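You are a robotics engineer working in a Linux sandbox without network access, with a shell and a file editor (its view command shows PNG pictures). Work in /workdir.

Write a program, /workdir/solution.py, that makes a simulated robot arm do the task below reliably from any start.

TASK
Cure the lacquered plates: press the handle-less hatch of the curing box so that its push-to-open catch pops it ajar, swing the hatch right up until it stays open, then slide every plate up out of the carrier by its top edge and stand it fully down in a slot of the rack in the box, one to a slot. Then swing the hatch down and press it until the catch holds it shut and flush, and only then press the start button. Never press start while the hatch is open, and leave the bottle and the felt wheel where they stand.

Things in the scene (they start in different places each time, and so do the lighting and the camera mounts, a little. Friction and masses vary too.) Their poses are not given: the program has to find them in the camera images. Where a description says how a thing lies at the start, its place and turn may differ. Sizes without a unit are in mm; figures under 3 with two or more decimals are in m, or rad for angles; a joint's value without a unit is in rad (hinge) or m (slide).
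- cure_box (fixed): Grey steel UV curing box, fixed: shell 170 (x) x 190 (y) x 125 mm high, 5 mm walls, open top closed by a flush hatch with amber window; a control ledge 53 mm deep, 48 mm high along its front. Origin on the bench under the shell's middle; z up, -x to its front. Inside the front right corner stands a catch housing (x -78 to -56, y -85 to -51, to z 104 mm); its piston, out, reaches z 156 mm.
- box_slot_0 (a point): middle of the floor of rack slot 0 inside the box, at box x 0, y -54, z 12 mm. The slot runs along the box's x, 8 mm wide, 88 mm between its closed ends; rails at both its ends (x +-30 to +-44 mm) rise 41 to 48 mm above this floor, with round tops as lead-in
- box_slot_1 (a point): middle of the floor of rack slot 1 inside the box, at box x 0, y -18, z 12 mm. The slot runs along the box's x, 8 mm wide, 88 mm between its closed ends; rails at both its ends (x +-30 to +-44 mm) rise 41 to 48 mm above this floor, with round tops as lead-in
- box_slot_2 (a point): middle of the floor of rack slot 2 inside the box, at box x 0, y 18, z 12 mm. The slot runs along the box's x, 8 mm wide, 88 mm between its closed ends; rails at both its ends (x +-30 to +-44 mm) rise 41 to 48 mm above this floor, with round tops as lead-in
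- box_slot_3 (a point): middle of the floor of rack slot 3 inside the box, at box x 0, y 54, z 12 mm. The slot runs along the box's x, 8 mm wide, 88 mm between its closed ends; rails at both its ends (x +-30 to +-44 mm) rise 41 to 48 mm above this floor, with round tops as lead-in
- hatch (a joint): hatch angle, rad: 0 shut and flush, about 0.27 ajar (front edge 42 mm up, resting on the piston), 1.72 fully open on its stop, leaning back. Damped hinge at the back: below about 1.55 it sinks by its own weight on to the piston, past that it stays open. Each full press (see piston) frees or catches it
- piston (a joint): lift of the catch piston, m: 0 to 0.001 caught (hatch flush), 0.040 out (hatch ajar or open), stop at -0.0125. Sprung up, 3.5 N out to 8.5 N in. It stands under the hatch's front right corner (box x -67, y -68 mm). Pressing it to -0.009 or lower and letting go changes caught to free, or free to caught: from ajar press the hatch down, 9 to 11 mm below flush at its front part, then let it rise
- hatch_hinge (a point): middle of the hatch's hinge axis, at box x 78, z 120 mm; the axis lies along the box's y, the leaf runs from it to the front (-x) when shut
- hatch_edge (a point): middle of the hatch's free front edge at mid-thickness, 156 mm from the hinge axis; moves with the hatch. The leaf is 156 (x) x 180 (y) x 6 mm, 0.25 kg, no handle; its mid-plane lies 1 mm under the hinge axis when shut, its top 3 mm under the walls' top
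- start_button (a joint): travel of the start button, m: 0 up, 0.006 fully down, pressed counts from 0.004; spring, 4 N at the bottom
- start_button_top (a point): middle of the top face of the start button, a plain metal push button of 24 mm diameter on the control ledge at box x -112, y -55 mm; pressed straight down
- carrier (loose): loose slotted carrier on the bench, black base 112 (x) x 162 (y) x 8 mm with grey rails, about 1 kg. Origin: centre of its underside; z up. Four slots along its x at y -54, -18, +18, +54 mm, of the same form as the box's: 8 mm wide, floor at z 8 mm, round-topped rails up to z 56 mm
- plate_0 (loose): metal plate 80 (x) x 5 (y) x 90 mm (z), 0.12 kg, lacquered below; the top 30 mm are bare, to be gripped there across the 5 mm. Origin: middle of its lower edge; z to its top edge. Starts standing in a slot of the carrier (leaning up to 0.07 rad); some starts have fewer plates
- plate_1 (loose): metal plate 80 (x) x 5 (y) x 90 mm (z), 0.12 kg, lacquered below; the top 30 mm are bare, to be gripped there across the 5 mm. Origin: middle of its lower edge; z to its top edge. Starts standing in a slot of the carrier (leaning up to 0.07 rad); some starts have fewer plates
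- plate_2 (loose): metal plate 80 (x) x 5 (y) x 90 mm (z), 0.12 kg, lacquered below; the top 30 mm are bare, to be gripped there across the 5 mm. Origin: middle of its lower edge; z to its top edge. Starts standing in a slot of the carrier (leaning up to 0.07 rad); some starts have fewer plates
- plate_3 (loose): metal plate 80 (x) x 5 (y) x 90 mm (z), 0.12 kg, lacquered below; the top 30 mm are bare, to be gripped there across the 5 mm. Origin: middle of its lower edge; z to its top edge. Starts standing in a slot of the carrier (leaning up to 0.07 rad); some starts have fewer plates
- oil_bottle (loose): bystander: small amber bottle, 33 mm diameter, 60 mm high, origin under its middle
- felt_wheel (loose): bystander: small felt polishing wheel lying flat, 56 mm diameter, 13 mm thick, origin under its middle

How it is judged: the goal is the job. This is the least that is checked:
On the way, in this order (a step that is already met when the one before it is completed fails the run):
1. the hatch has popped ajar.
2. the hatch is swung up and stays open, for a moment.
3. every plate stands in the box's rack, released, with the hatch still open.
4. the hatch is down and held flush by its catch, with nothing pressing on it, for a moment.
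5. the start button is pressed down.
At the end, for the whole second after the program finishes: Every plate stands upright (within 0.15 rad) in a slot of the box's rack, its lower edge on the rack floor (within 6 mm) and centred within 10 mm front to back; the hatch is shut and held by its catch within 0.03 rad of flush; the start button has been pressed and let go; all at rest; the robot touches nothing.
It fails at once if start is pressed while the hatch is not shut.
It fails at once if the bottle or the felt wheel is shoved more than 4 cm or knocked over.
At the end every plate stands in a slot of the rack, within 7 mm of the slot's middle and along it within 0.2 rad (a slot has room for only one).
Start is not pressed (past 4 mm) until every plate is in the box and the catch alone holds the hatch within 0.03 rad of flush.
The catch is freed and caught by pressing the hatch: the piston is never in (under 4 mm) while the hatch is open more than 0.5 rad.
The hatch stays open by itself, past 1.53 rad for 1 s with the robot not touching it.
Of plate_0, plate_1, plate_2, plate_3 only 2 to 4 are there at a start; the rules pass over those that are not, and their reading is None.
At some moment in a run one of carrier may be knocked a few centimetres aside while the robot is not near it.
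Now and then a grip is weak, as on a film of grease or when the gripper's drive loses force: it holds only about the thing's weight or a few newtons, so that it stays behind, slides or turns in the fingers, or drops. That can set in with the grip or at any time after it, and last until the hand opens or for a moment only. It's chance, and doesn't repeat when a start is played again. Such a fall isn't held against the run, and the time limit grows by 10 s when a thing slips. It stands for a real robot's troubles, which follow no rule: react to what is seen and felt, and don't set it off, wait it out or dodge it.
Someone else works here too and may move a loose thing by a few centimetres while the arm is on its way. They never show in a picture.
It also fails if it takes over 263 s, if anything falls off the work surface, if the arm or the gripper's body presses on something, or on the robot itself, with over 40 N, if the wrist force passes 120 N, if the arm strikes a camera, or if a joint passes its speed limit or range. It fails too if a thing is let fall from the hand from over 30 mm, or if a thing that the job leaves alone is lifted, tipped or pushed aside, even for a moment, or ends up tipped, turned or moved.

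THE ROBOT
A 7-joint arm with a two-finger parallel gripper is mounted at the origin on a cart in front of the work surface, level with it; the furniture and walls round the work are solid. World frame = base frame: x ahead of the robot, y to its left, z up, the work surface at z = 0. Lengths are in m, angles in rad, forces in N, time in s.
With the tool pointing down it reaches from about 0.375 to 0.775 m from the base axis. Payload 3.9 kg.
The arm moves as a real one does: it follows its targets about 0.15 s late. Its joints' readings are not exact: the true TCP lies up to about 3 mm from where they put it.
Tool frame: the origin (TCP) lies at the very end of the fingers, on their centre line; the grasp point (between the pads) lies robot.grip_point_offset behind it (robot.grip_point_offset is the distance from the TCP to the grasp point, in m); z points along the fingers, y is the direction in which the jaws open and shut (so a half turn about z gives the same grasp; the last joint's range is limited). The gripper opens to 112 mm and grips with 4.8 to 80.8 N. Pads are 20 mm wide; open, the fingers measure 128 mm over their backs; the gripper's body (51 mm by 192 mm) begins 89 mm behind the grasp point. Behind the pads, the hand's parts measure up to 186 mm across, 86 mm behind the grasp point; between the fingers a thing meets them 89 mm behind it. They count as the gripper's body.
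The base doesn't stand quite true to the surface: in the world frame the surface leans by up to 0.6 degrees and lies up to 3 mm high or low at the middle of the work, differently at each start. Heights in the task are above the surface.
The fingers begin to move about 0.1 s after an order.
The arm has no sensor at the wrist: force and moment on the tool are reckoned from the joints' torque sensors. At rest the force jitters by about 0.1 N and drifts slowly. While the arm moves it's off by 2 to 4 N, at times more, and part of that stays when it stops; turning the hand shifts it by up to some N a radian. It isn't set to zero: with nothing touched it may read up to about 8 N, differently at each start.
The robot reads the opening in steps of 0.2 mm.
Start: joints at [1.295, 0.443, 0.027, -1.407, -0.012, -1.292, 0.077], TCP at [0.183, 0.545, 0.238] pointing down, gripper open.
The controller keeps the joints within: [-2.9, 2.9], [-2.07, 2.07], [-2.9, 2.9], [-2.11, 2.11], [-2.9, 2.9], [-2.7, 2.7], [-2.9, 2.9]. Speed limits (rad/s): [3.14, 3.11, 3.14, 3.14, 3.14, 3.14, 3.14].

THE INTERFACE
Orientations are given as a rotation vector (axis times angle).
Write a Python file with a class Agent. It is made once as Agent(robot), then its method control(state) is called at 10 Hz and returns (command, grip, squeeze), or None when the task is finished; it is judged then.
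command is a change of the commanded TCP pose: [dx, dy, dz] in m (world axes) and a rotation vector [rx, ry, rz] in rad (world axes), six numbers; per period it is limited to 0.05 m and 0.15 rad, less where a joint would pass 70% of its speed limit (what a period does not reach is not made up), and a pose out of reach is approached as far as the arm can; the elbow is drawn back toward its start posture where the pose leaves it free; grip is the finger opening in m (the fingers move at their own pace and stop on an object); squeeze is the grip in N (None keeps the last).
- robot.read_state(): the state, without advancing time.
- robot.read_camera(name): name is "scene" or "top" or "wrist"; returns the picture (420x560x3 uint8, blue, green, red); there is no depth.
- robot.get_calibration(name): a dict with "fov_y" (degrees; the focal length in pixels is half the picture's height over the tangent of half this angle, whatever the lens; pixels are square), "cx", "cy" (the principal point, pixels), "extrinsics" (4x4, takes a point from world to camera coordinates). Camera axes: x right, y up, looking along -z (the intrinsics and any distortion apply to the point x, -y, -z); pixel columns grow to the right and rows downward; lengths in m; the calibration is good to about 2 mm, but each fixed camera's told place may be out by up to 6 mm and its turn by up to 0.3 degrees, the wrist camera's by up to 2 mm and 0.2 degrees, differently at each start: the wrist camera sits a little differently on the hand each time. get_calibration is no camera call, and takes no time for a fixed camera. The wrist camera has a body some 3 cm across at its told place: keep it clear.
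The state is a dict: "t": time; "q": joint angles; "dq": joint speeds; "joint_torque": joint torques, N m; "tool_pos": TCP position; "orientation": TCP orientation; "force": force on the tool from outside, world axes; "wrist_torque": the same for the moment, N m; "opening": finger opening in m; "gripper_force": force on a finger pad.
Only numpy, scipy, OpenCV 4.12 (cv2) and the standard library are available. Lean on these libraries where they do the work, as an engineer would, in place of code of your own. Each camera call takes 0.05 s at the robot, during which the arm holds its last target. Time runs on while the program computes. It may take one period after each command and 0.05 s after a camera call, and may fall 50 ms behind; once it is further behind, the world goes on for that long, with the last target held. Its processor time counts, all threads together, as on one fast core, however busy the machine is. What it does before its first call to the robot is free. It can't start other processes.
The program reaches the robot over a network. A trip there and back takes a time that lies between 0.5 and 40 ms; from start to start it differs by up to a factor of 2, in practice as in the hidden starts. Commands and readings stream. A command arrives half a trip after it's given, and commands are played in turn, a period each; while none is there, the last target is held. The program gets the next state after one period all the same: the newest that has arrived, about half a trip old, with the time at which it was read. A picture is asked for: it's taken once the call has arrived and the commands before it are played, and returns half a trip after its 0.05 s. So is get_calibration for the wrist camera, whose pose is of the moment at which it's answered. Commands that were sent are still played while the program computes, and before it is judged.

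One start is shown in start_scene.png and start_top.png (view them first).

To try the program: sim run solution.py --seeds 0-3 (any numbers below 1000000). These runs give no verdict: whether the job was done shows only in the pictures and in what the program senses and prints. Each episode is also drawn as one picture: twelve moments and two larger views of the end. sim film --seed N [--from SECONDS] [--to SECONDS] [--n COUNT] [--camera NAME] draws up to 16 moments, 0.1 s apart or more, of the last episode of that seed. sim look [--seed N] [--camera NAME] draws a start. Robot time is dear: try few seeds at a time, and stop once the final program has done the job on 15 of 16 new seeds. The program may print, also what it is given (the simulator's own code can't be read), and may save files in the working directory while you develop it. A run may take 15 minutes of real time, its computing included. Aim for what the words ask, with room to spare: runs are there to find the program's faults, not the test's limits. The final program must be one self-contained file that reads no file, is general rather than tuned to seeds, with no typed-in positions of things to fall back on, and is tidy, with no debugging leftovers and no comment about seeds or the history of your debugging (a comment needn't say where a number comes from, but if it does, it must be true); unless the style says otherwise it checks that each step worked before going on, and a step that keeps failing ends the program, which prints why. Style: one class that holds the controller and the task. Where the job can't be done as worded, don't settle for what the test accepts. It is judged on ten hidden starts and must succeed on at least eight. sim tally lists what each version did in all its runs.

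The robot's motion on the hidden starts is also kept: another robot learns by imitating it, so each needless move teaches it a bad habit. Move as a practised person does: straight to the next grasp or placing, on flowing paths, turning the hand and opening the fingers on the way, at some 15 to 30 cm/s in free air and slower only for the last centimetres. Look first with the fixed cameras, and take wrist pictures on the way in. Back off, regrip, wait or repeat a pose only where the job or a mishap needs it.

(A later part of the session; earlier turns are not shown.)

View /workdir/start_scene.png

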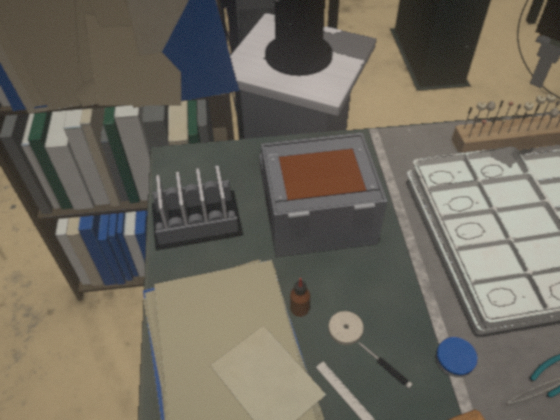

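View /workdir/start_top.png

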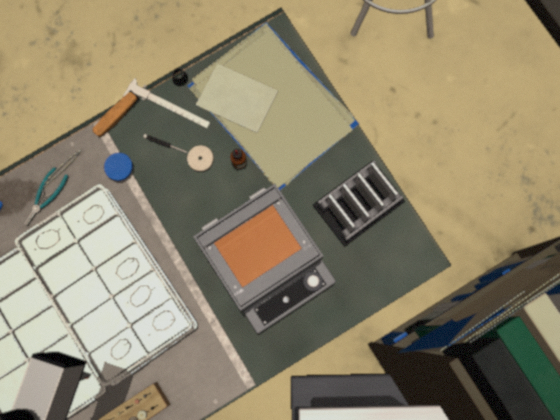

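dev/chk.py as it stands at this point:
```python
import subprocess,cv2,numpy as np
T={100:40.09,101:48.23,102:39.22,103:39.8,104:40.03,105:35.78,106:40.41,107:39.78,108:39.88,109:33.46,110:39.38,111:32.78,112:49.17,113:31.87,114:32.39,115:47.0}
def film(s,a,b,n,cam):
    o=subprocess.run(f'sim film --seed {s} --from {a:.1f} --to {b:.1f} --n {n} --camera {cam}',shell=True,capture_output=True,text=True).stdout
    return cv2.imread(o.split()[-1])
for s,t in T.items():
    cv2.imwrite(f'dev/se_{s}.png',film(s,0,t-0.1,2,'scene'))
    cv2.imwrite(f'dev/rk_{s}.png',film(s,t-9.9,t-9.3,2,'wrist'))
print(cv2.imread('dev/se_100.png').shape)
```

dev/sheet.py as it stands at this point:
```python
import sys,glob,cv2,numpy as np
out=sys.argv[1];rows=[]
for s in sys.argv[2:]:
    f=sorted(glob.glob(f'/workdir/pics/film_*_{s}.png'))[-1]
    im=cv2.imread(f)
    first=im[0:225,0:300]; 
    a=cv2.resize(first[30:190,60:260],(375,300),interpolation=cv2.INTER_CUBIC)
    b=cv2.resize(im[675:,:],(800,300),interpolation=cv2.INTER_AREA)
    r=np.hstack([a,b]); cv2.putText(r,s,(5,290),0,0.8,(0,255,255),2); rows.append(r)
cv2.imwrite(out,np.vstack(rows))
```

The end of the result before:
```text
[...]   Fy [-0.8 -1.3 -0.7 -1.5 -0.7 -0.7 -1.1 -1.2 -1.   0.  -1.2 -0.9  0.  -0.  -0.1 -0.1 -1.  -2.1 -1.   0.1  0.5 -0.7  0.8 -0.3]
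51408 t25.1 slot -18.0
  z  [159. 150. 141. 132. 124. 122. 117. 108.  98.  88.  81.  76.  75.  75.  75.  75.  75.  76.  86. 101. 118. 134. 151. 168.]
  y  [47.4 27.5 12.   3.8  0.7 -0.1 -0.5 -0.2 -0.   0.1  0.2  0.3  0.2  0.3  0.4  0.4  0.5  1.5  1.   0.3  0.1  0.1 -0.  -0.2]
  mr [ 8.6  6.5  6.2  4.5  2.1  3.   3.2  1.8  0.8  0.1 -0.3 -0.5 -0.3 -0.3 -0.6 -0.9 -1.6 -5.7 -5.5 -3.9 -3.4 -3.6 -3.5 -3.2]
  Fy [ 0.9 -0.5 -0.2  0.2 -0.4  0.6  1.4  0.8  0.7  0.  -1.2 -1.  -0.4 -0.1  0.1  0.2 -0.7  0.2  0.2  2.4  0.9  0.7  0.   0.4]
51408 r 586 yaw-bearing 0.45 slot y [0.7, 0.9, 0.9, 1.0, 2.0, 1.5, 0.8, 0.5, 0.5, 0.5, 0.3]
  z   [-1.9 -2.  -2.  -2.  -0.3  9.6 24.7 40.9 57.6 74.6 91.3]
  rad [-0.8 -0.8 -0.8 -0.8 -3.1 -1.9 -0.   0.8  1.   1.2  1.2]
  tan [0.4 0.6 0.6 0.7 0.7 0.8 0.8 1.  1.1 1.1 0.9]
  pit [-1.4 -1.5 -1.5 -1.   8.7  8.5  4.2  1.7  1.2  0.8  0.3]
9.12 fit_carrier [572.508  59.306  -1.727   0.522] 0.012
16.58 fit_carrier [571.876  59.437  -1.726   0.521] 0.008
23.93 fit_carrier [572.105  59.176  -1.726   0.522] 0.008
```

```bash
cd /workdir && sim run solution.py --seeds 200-207 | grep -v drawn
```

```text
seed 200: ran (41.08 s, 0.4 s of it while the program computed)
  peaks (forces smoothed over 0.04 s; joint_speed as a share of its limit): {'wrist_N': 31.91, 'joint_speed': 0.58}
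seed 201: ran (47.48 s, 0.33 s of it while the program computed)
  peaks (forces smoothed over 0.04 s; joint_speed as a share of its limit): {'wrist_N': 31.92, 'joint_speed': 0.46}; upsets: ['carrier knocked at 39.6 s']
seed 202: ran (31.47 s, 0.3 s of it while the program computed)
  peaks (forces smoothed over 0.04 s; joint_speed as a share of its limit): {'wrist_N': 25.51, 'joint_speed': 0.49}; upsets: ['carrier knocked at 19.8 s']
seed 203: ran (43.97 s, 0.36 s of it while the program computed)
  peaks (forces smoothed over 0.04 s; joint_speed as a share of its limit): {'wrist_N': 26.01, 'joint_speed': 0.5}; upsets: ['carrier knocked at 24.0 s']
seed 204: ran (48.0 s, 0.14 s of it while the program computed)
  peaks (forces smoothed over 0.04 s; joint_speed as a share of its limit): {'wrist_N': 29.55, 'joint_speed': 0.37}
seed 205: ran (33.68 s, 0.41 s of it while the program computed)
  peaks (forces smoothed over 0.04 s; joint_speed as a share of its limit): {'wrist_N': 30.48, 'joint_speed': 0.6}
seed 206: ran (39.78 s, 0.28 s of it while the program computed)
  peaks (forces smoothed over 0.04 s; joint_speed as a share of its limit): {'wrist_N': 28.58, 'joint_speed': 0.45}
seed 207: ran (32.74 s, 0.15 s of it while the program computed)
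  peaks (forces smoothed over 0.04 s; joint_speed as a share of its limit): {'wrist_N': 31.28, 'joint_speed': 0.42}; upsets: ['carrier knocked at 7.7 s']
8 run
```

```bash
cd /workdir && sim run solution.py --seeds 208-215 | grep -v drawn; sim tally | tail -1
```

```text
seed 208: ran (35.48 s, 0.15 s of it while the program computed)
  peaks (forces smoothed over 0.04 s; joint_speed as a share of its limit): {'wrist_N': 32.18, 'joint_speed': 0.49}
seed 209: ran (31.97 s, 0.17 s of it while the program computed)
  peaks (forces smoothed over 0.04 s; joint_speed as a share of its limit): {'wrist_N': 26.01, 'joint_speed': 0.53}
seed 210: ran (48.71 s, 0.27 s of it while the program computed)
  peaks (forces smoothed over 0.04 s; joint_speed as a share of its limit): {'wrist_N': 30.5, 'joint_speed': 0.51}; upsets: ['carrier knocked at 19.8 s']
seed 211: ran (31.96 s, 0.2 s of it while the program computed)
  peaks (forces smoothed over 0.04 s; joint_speed as a share of its limit): {'wrist_N': 36.71, 'joint_speed': 0.55}; upsets: ['carrier knocked at 19.0 s']
seed 212: ran (31.82 s, 0.14 s of it while the program computed)
  peaks (forces smoothed over 0.04 s; joint_speed as a share of its limit): {'wrist_N': 31.36, 'joint_speed': 0.5}
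seed 213: ran (32.59 s, 0.41 s of it while the program computed)
  peaks (forces smoothed over 0.04 s; joint_speed as a share of its limit): {'wrist_N': 32.74, 'joint_speed': 0.38}
seed 214: ran (48.18 s, 0.12 s of it while the program computed)
  peaks (forces smoothed over 0.04 s; joint_speed as a share of its limit): {'wrist_N': 29.87, 'joint_speed': 0.45}; upsets: ['carrier knocked at 20.6 s']
seed 215: ran (31.41 s, 0.22 s of it while the program computed)
  peaks (forces smoothed over 0.04 s; joint_speed as a share of its limit): {'wrist_N': 29.09, 'joint_speed': 0.47}
8 run
version 17, solution.py as it stands: 16 runs, on seeds 200-215; peak wrist force 37 N, highest fall 0 mm, largest shift of a thing to be left alone 67 mm
```

```bash
cd /workdir && sed -i 's/^T={.*/T={200:41.08,201:47.48,202:31.47,203:43.97,204:48.0,205:33.68,206:39.78,207:32.74,208:35.48,209:31.97,210:48.71,211:31.96,212:31.82,213:32.59,214:48.18,215:31.41}/; s/t-9.9,t-9.3,2/t-9.9,t-8.9,2/' dev/chk.py && python3 dev/chk.py && python3 -c "
import cv2,numpy as np,glob
t=[];r=[];e=[]
for s in range(200,216):
    im=cv2.imread(f'dev/se_{s}.png');a,b=im[:,:600],im[:,600:]
    g=np.dstack([cv2.cvtColor(x,6) for x in (a,a,b)])[130:410,130:480].copy()
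    cv2.putText(g,str(s),(5,270),0,0.7,(0,255,255),2);t.append(g)
    k=cv2.resize(cv2.imread(f'dev/rk_{s}.png')[0:350,680:1120],(350,280));cv2.putText(k,str(s),(5,270),0,0.7,(0,255,255),2);r.append(k)
    k=cv2.resize(cv2.imread(sorted(glob.glob(f'pics/film_*_{s}.png'))[-1])[675:,:600],(350,262));cv2.putText(k,str(s),(5,250),0,0.7,(0,255,255),2);e.append(k)
for n,l in (('A',t),('B',r),('C',e)): cv2.imwrite(f'dev/sheet{n}.png',np.vstack([np.hstack(l[i:i+4]) for i in range(0,16,4)]))
"; sim film --seed 203 --from 9 --to 31.5 --n 16 --camera wrist;  sim film --seed 208 --from 9 --to 24 --n 16 --camera wrist
```

View /workdir/dev/sheetA.png

View /workdir/dev/sheetB.png

View /workdir/dev/sheetC.png

```text
(450, 1200, 3)
picture: /workdir/pics/part_70_203.png
picture: /workdir/pics/part_71_208.png
```

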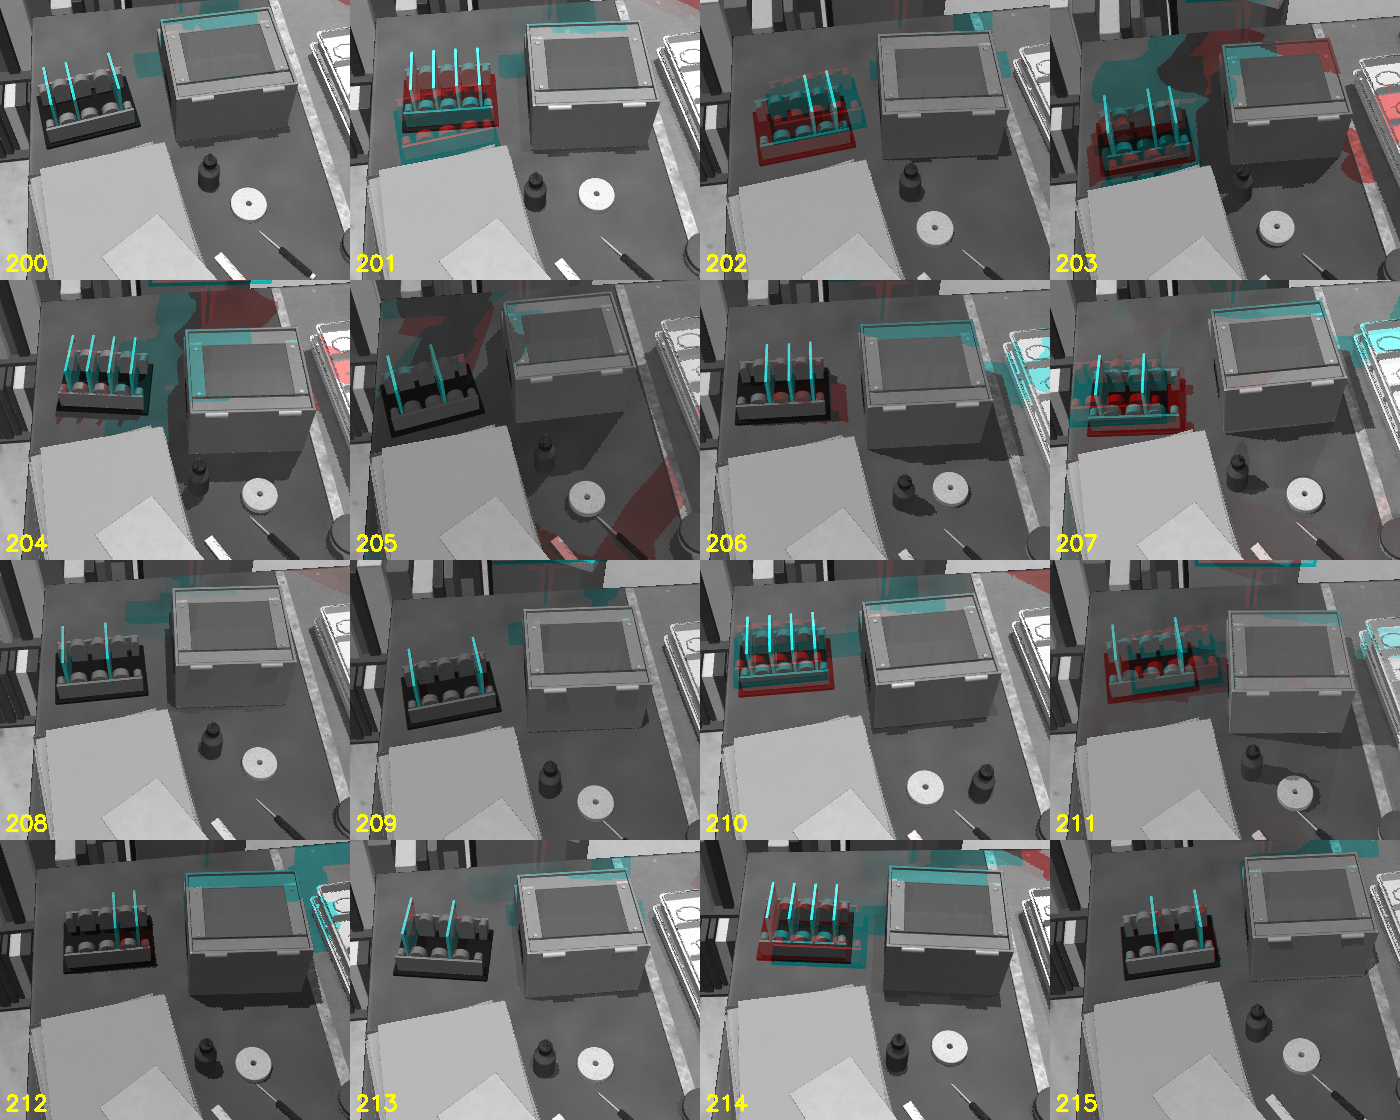

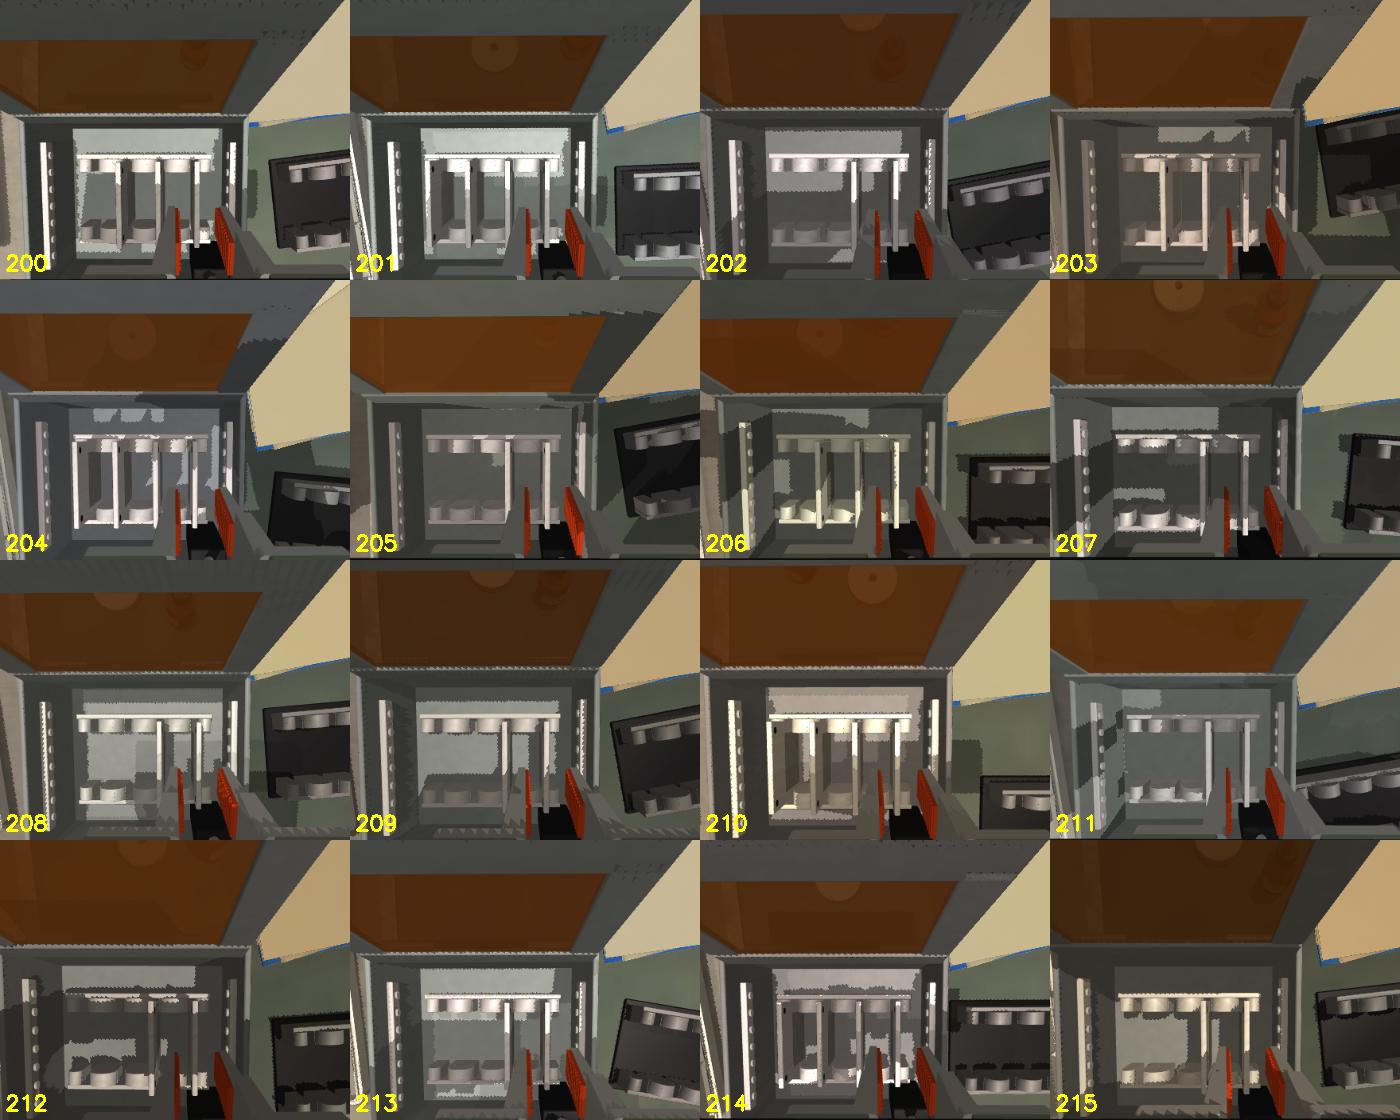

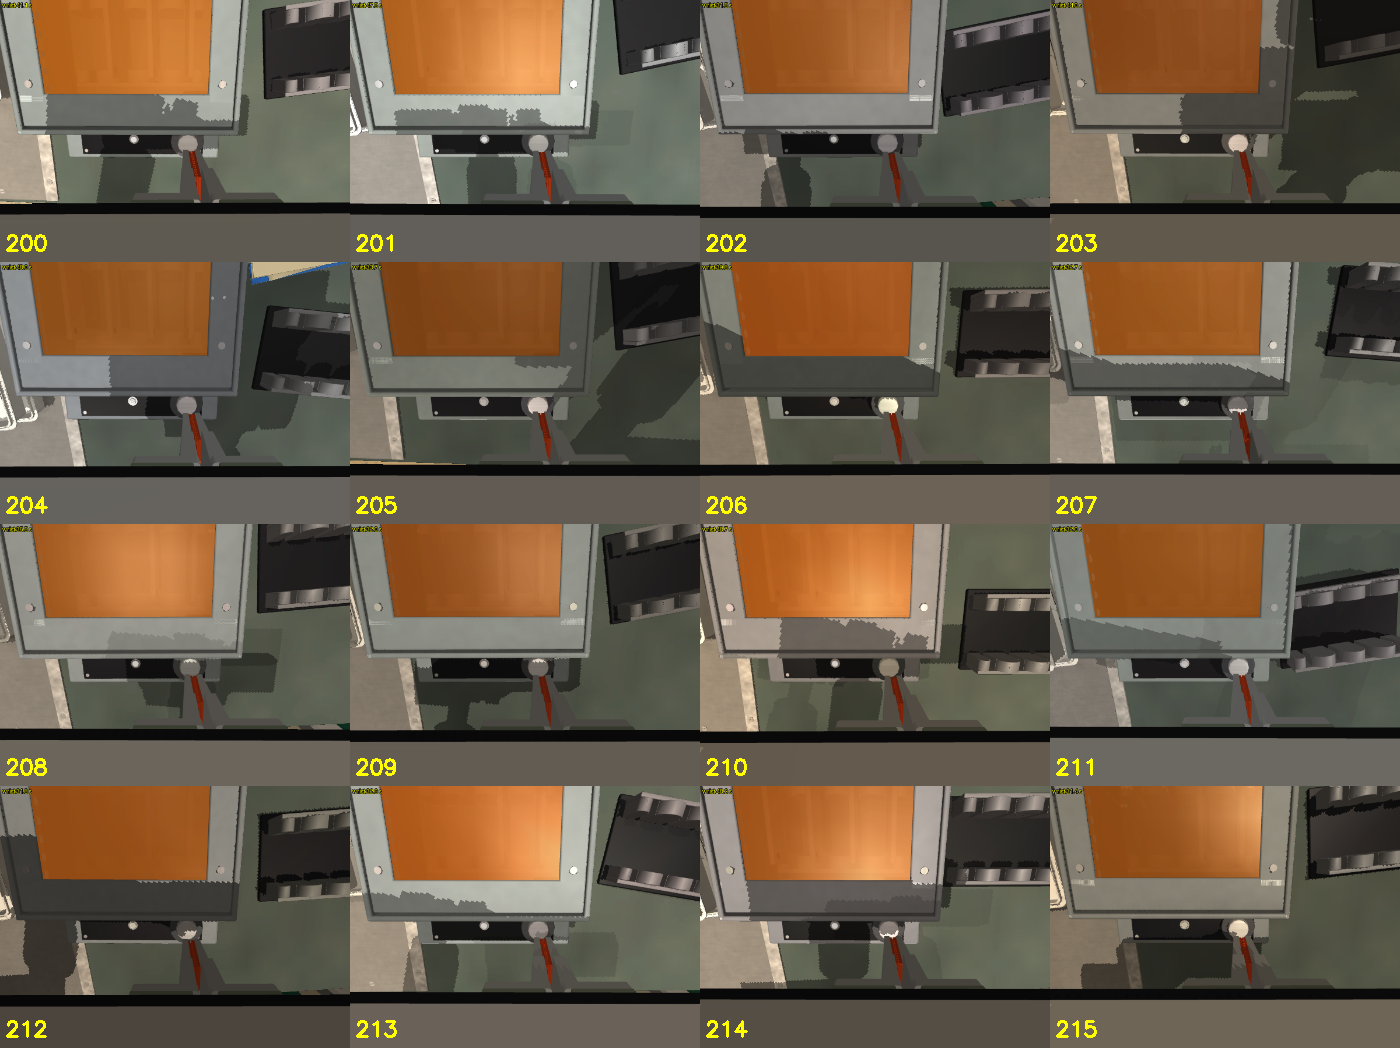

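```bash
cd /workdir && sim film --seed 203 --from 9.6 --to 32.1 --n 16 --camera scene; python3 - <<'E'
import cv2,numpy as np
a=cv2.imread('pics/part_70_203.png');b=cv2.imread('pics/part_71_208.png');cv2.imwrite('dev/sheetA.png',np.vstack([a,b]))
E
python3 -m pyflakes solution.py 2>&1 | head; grep -n "print\|open(" solution.py; wc -l solution.py
```

View /workdir/dev/sheetA.png

```text
picture: /workdir/pics/part_72_203.png
447:            print(f"Stopped: {reason}")
860 solution.py
```

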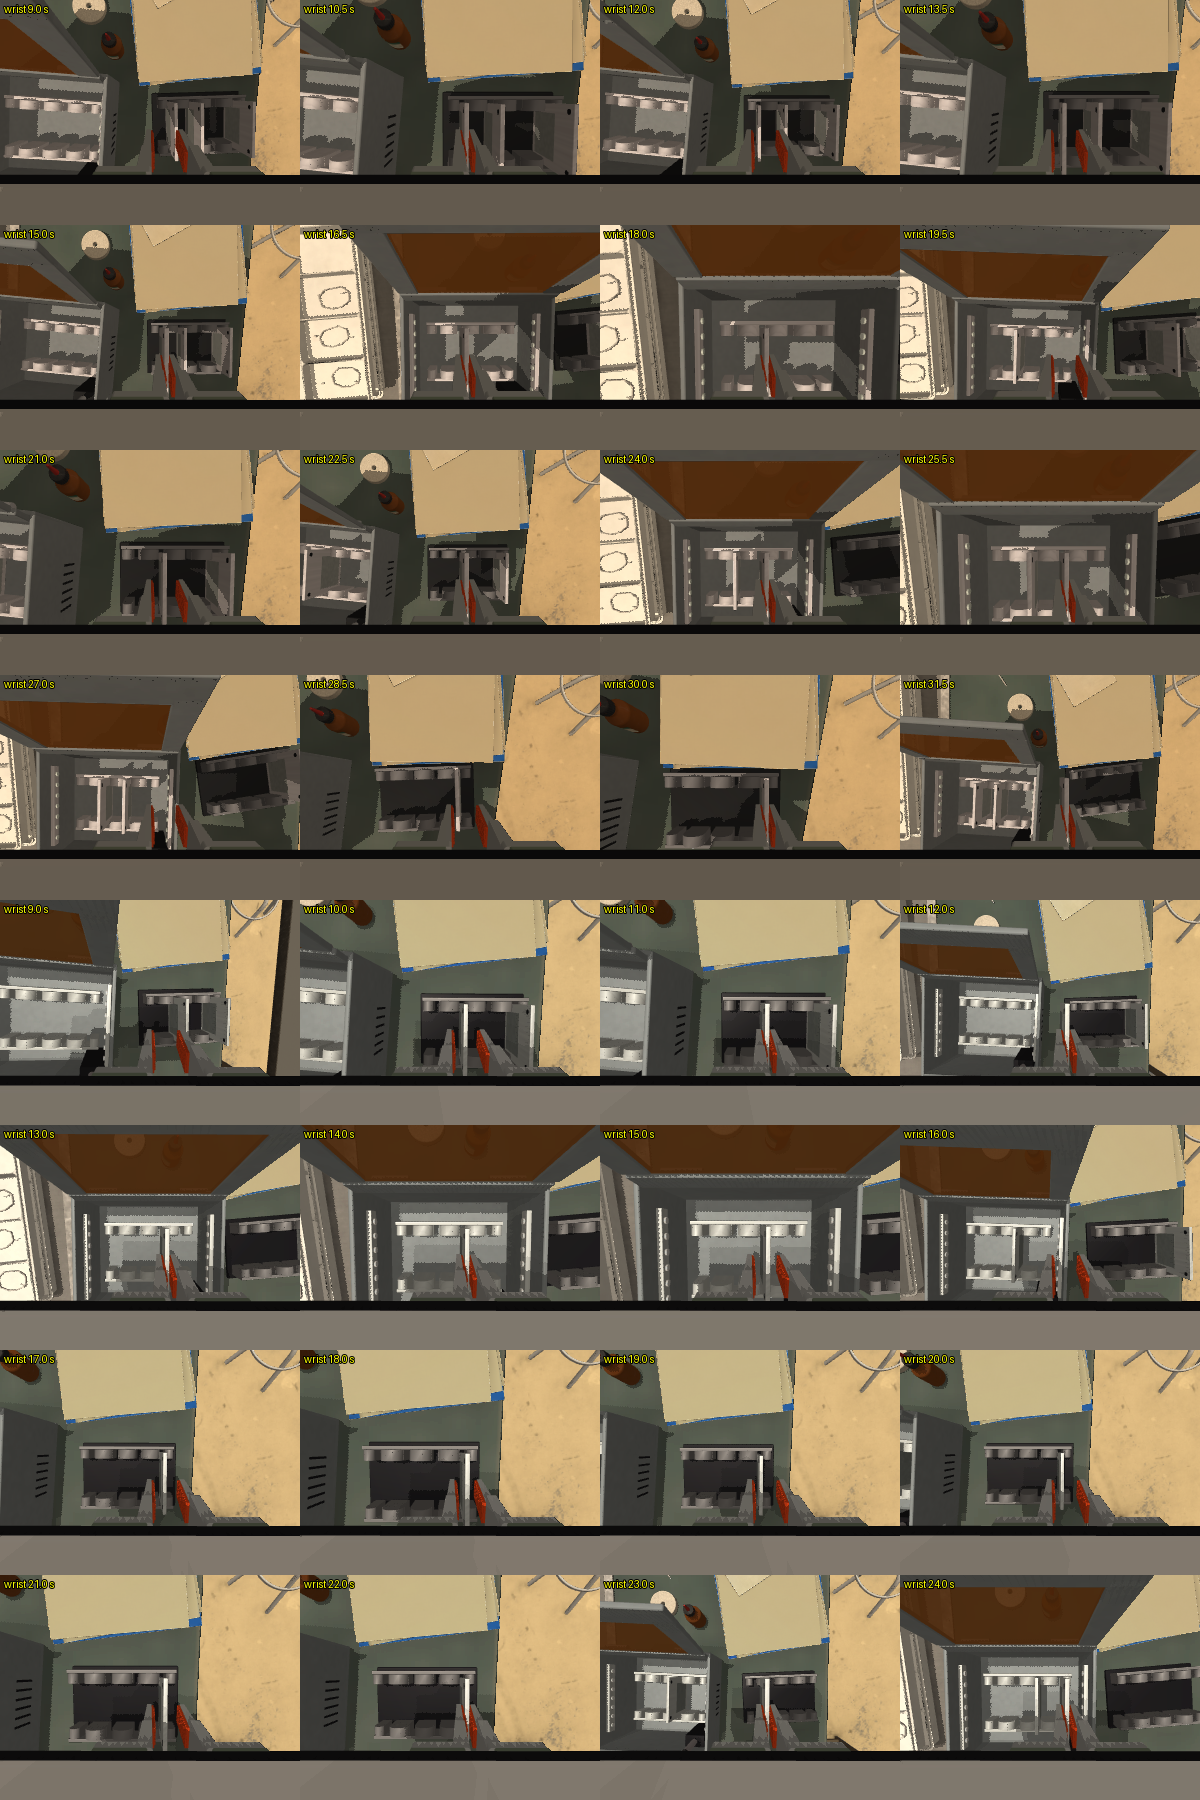

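```bash
cd /workdir && a=$(sim film --seed 203 --from 10.4 --to 11.5 --n 12 --camera wrist | awk '{print $2}'); b=$(sim film --seed 208 --from 17.9 --to 19.0 --n 12 --camera wrist| awk '{print $2}'); python3 -c "
import cv2,numpy as np
cv2.imwrite('dev/sheetA.png',np.vstack([cv2.imread('$a'),cv2.imread('$b')]))"
```

View /workdir/dev/sheetA.png

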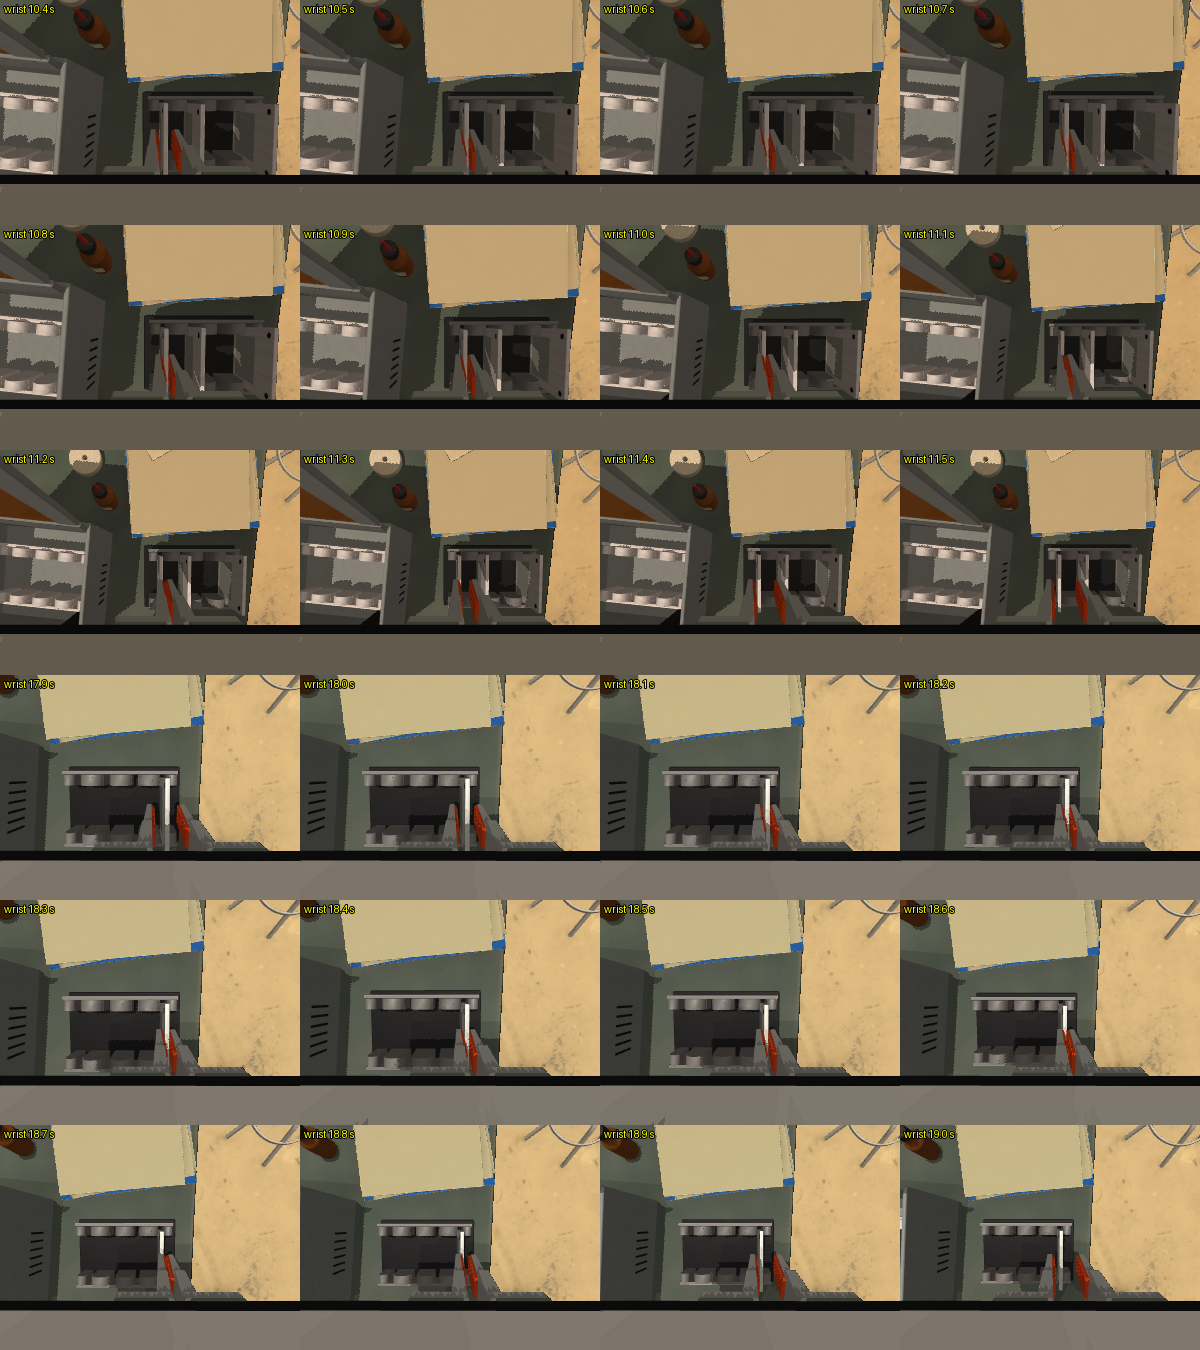

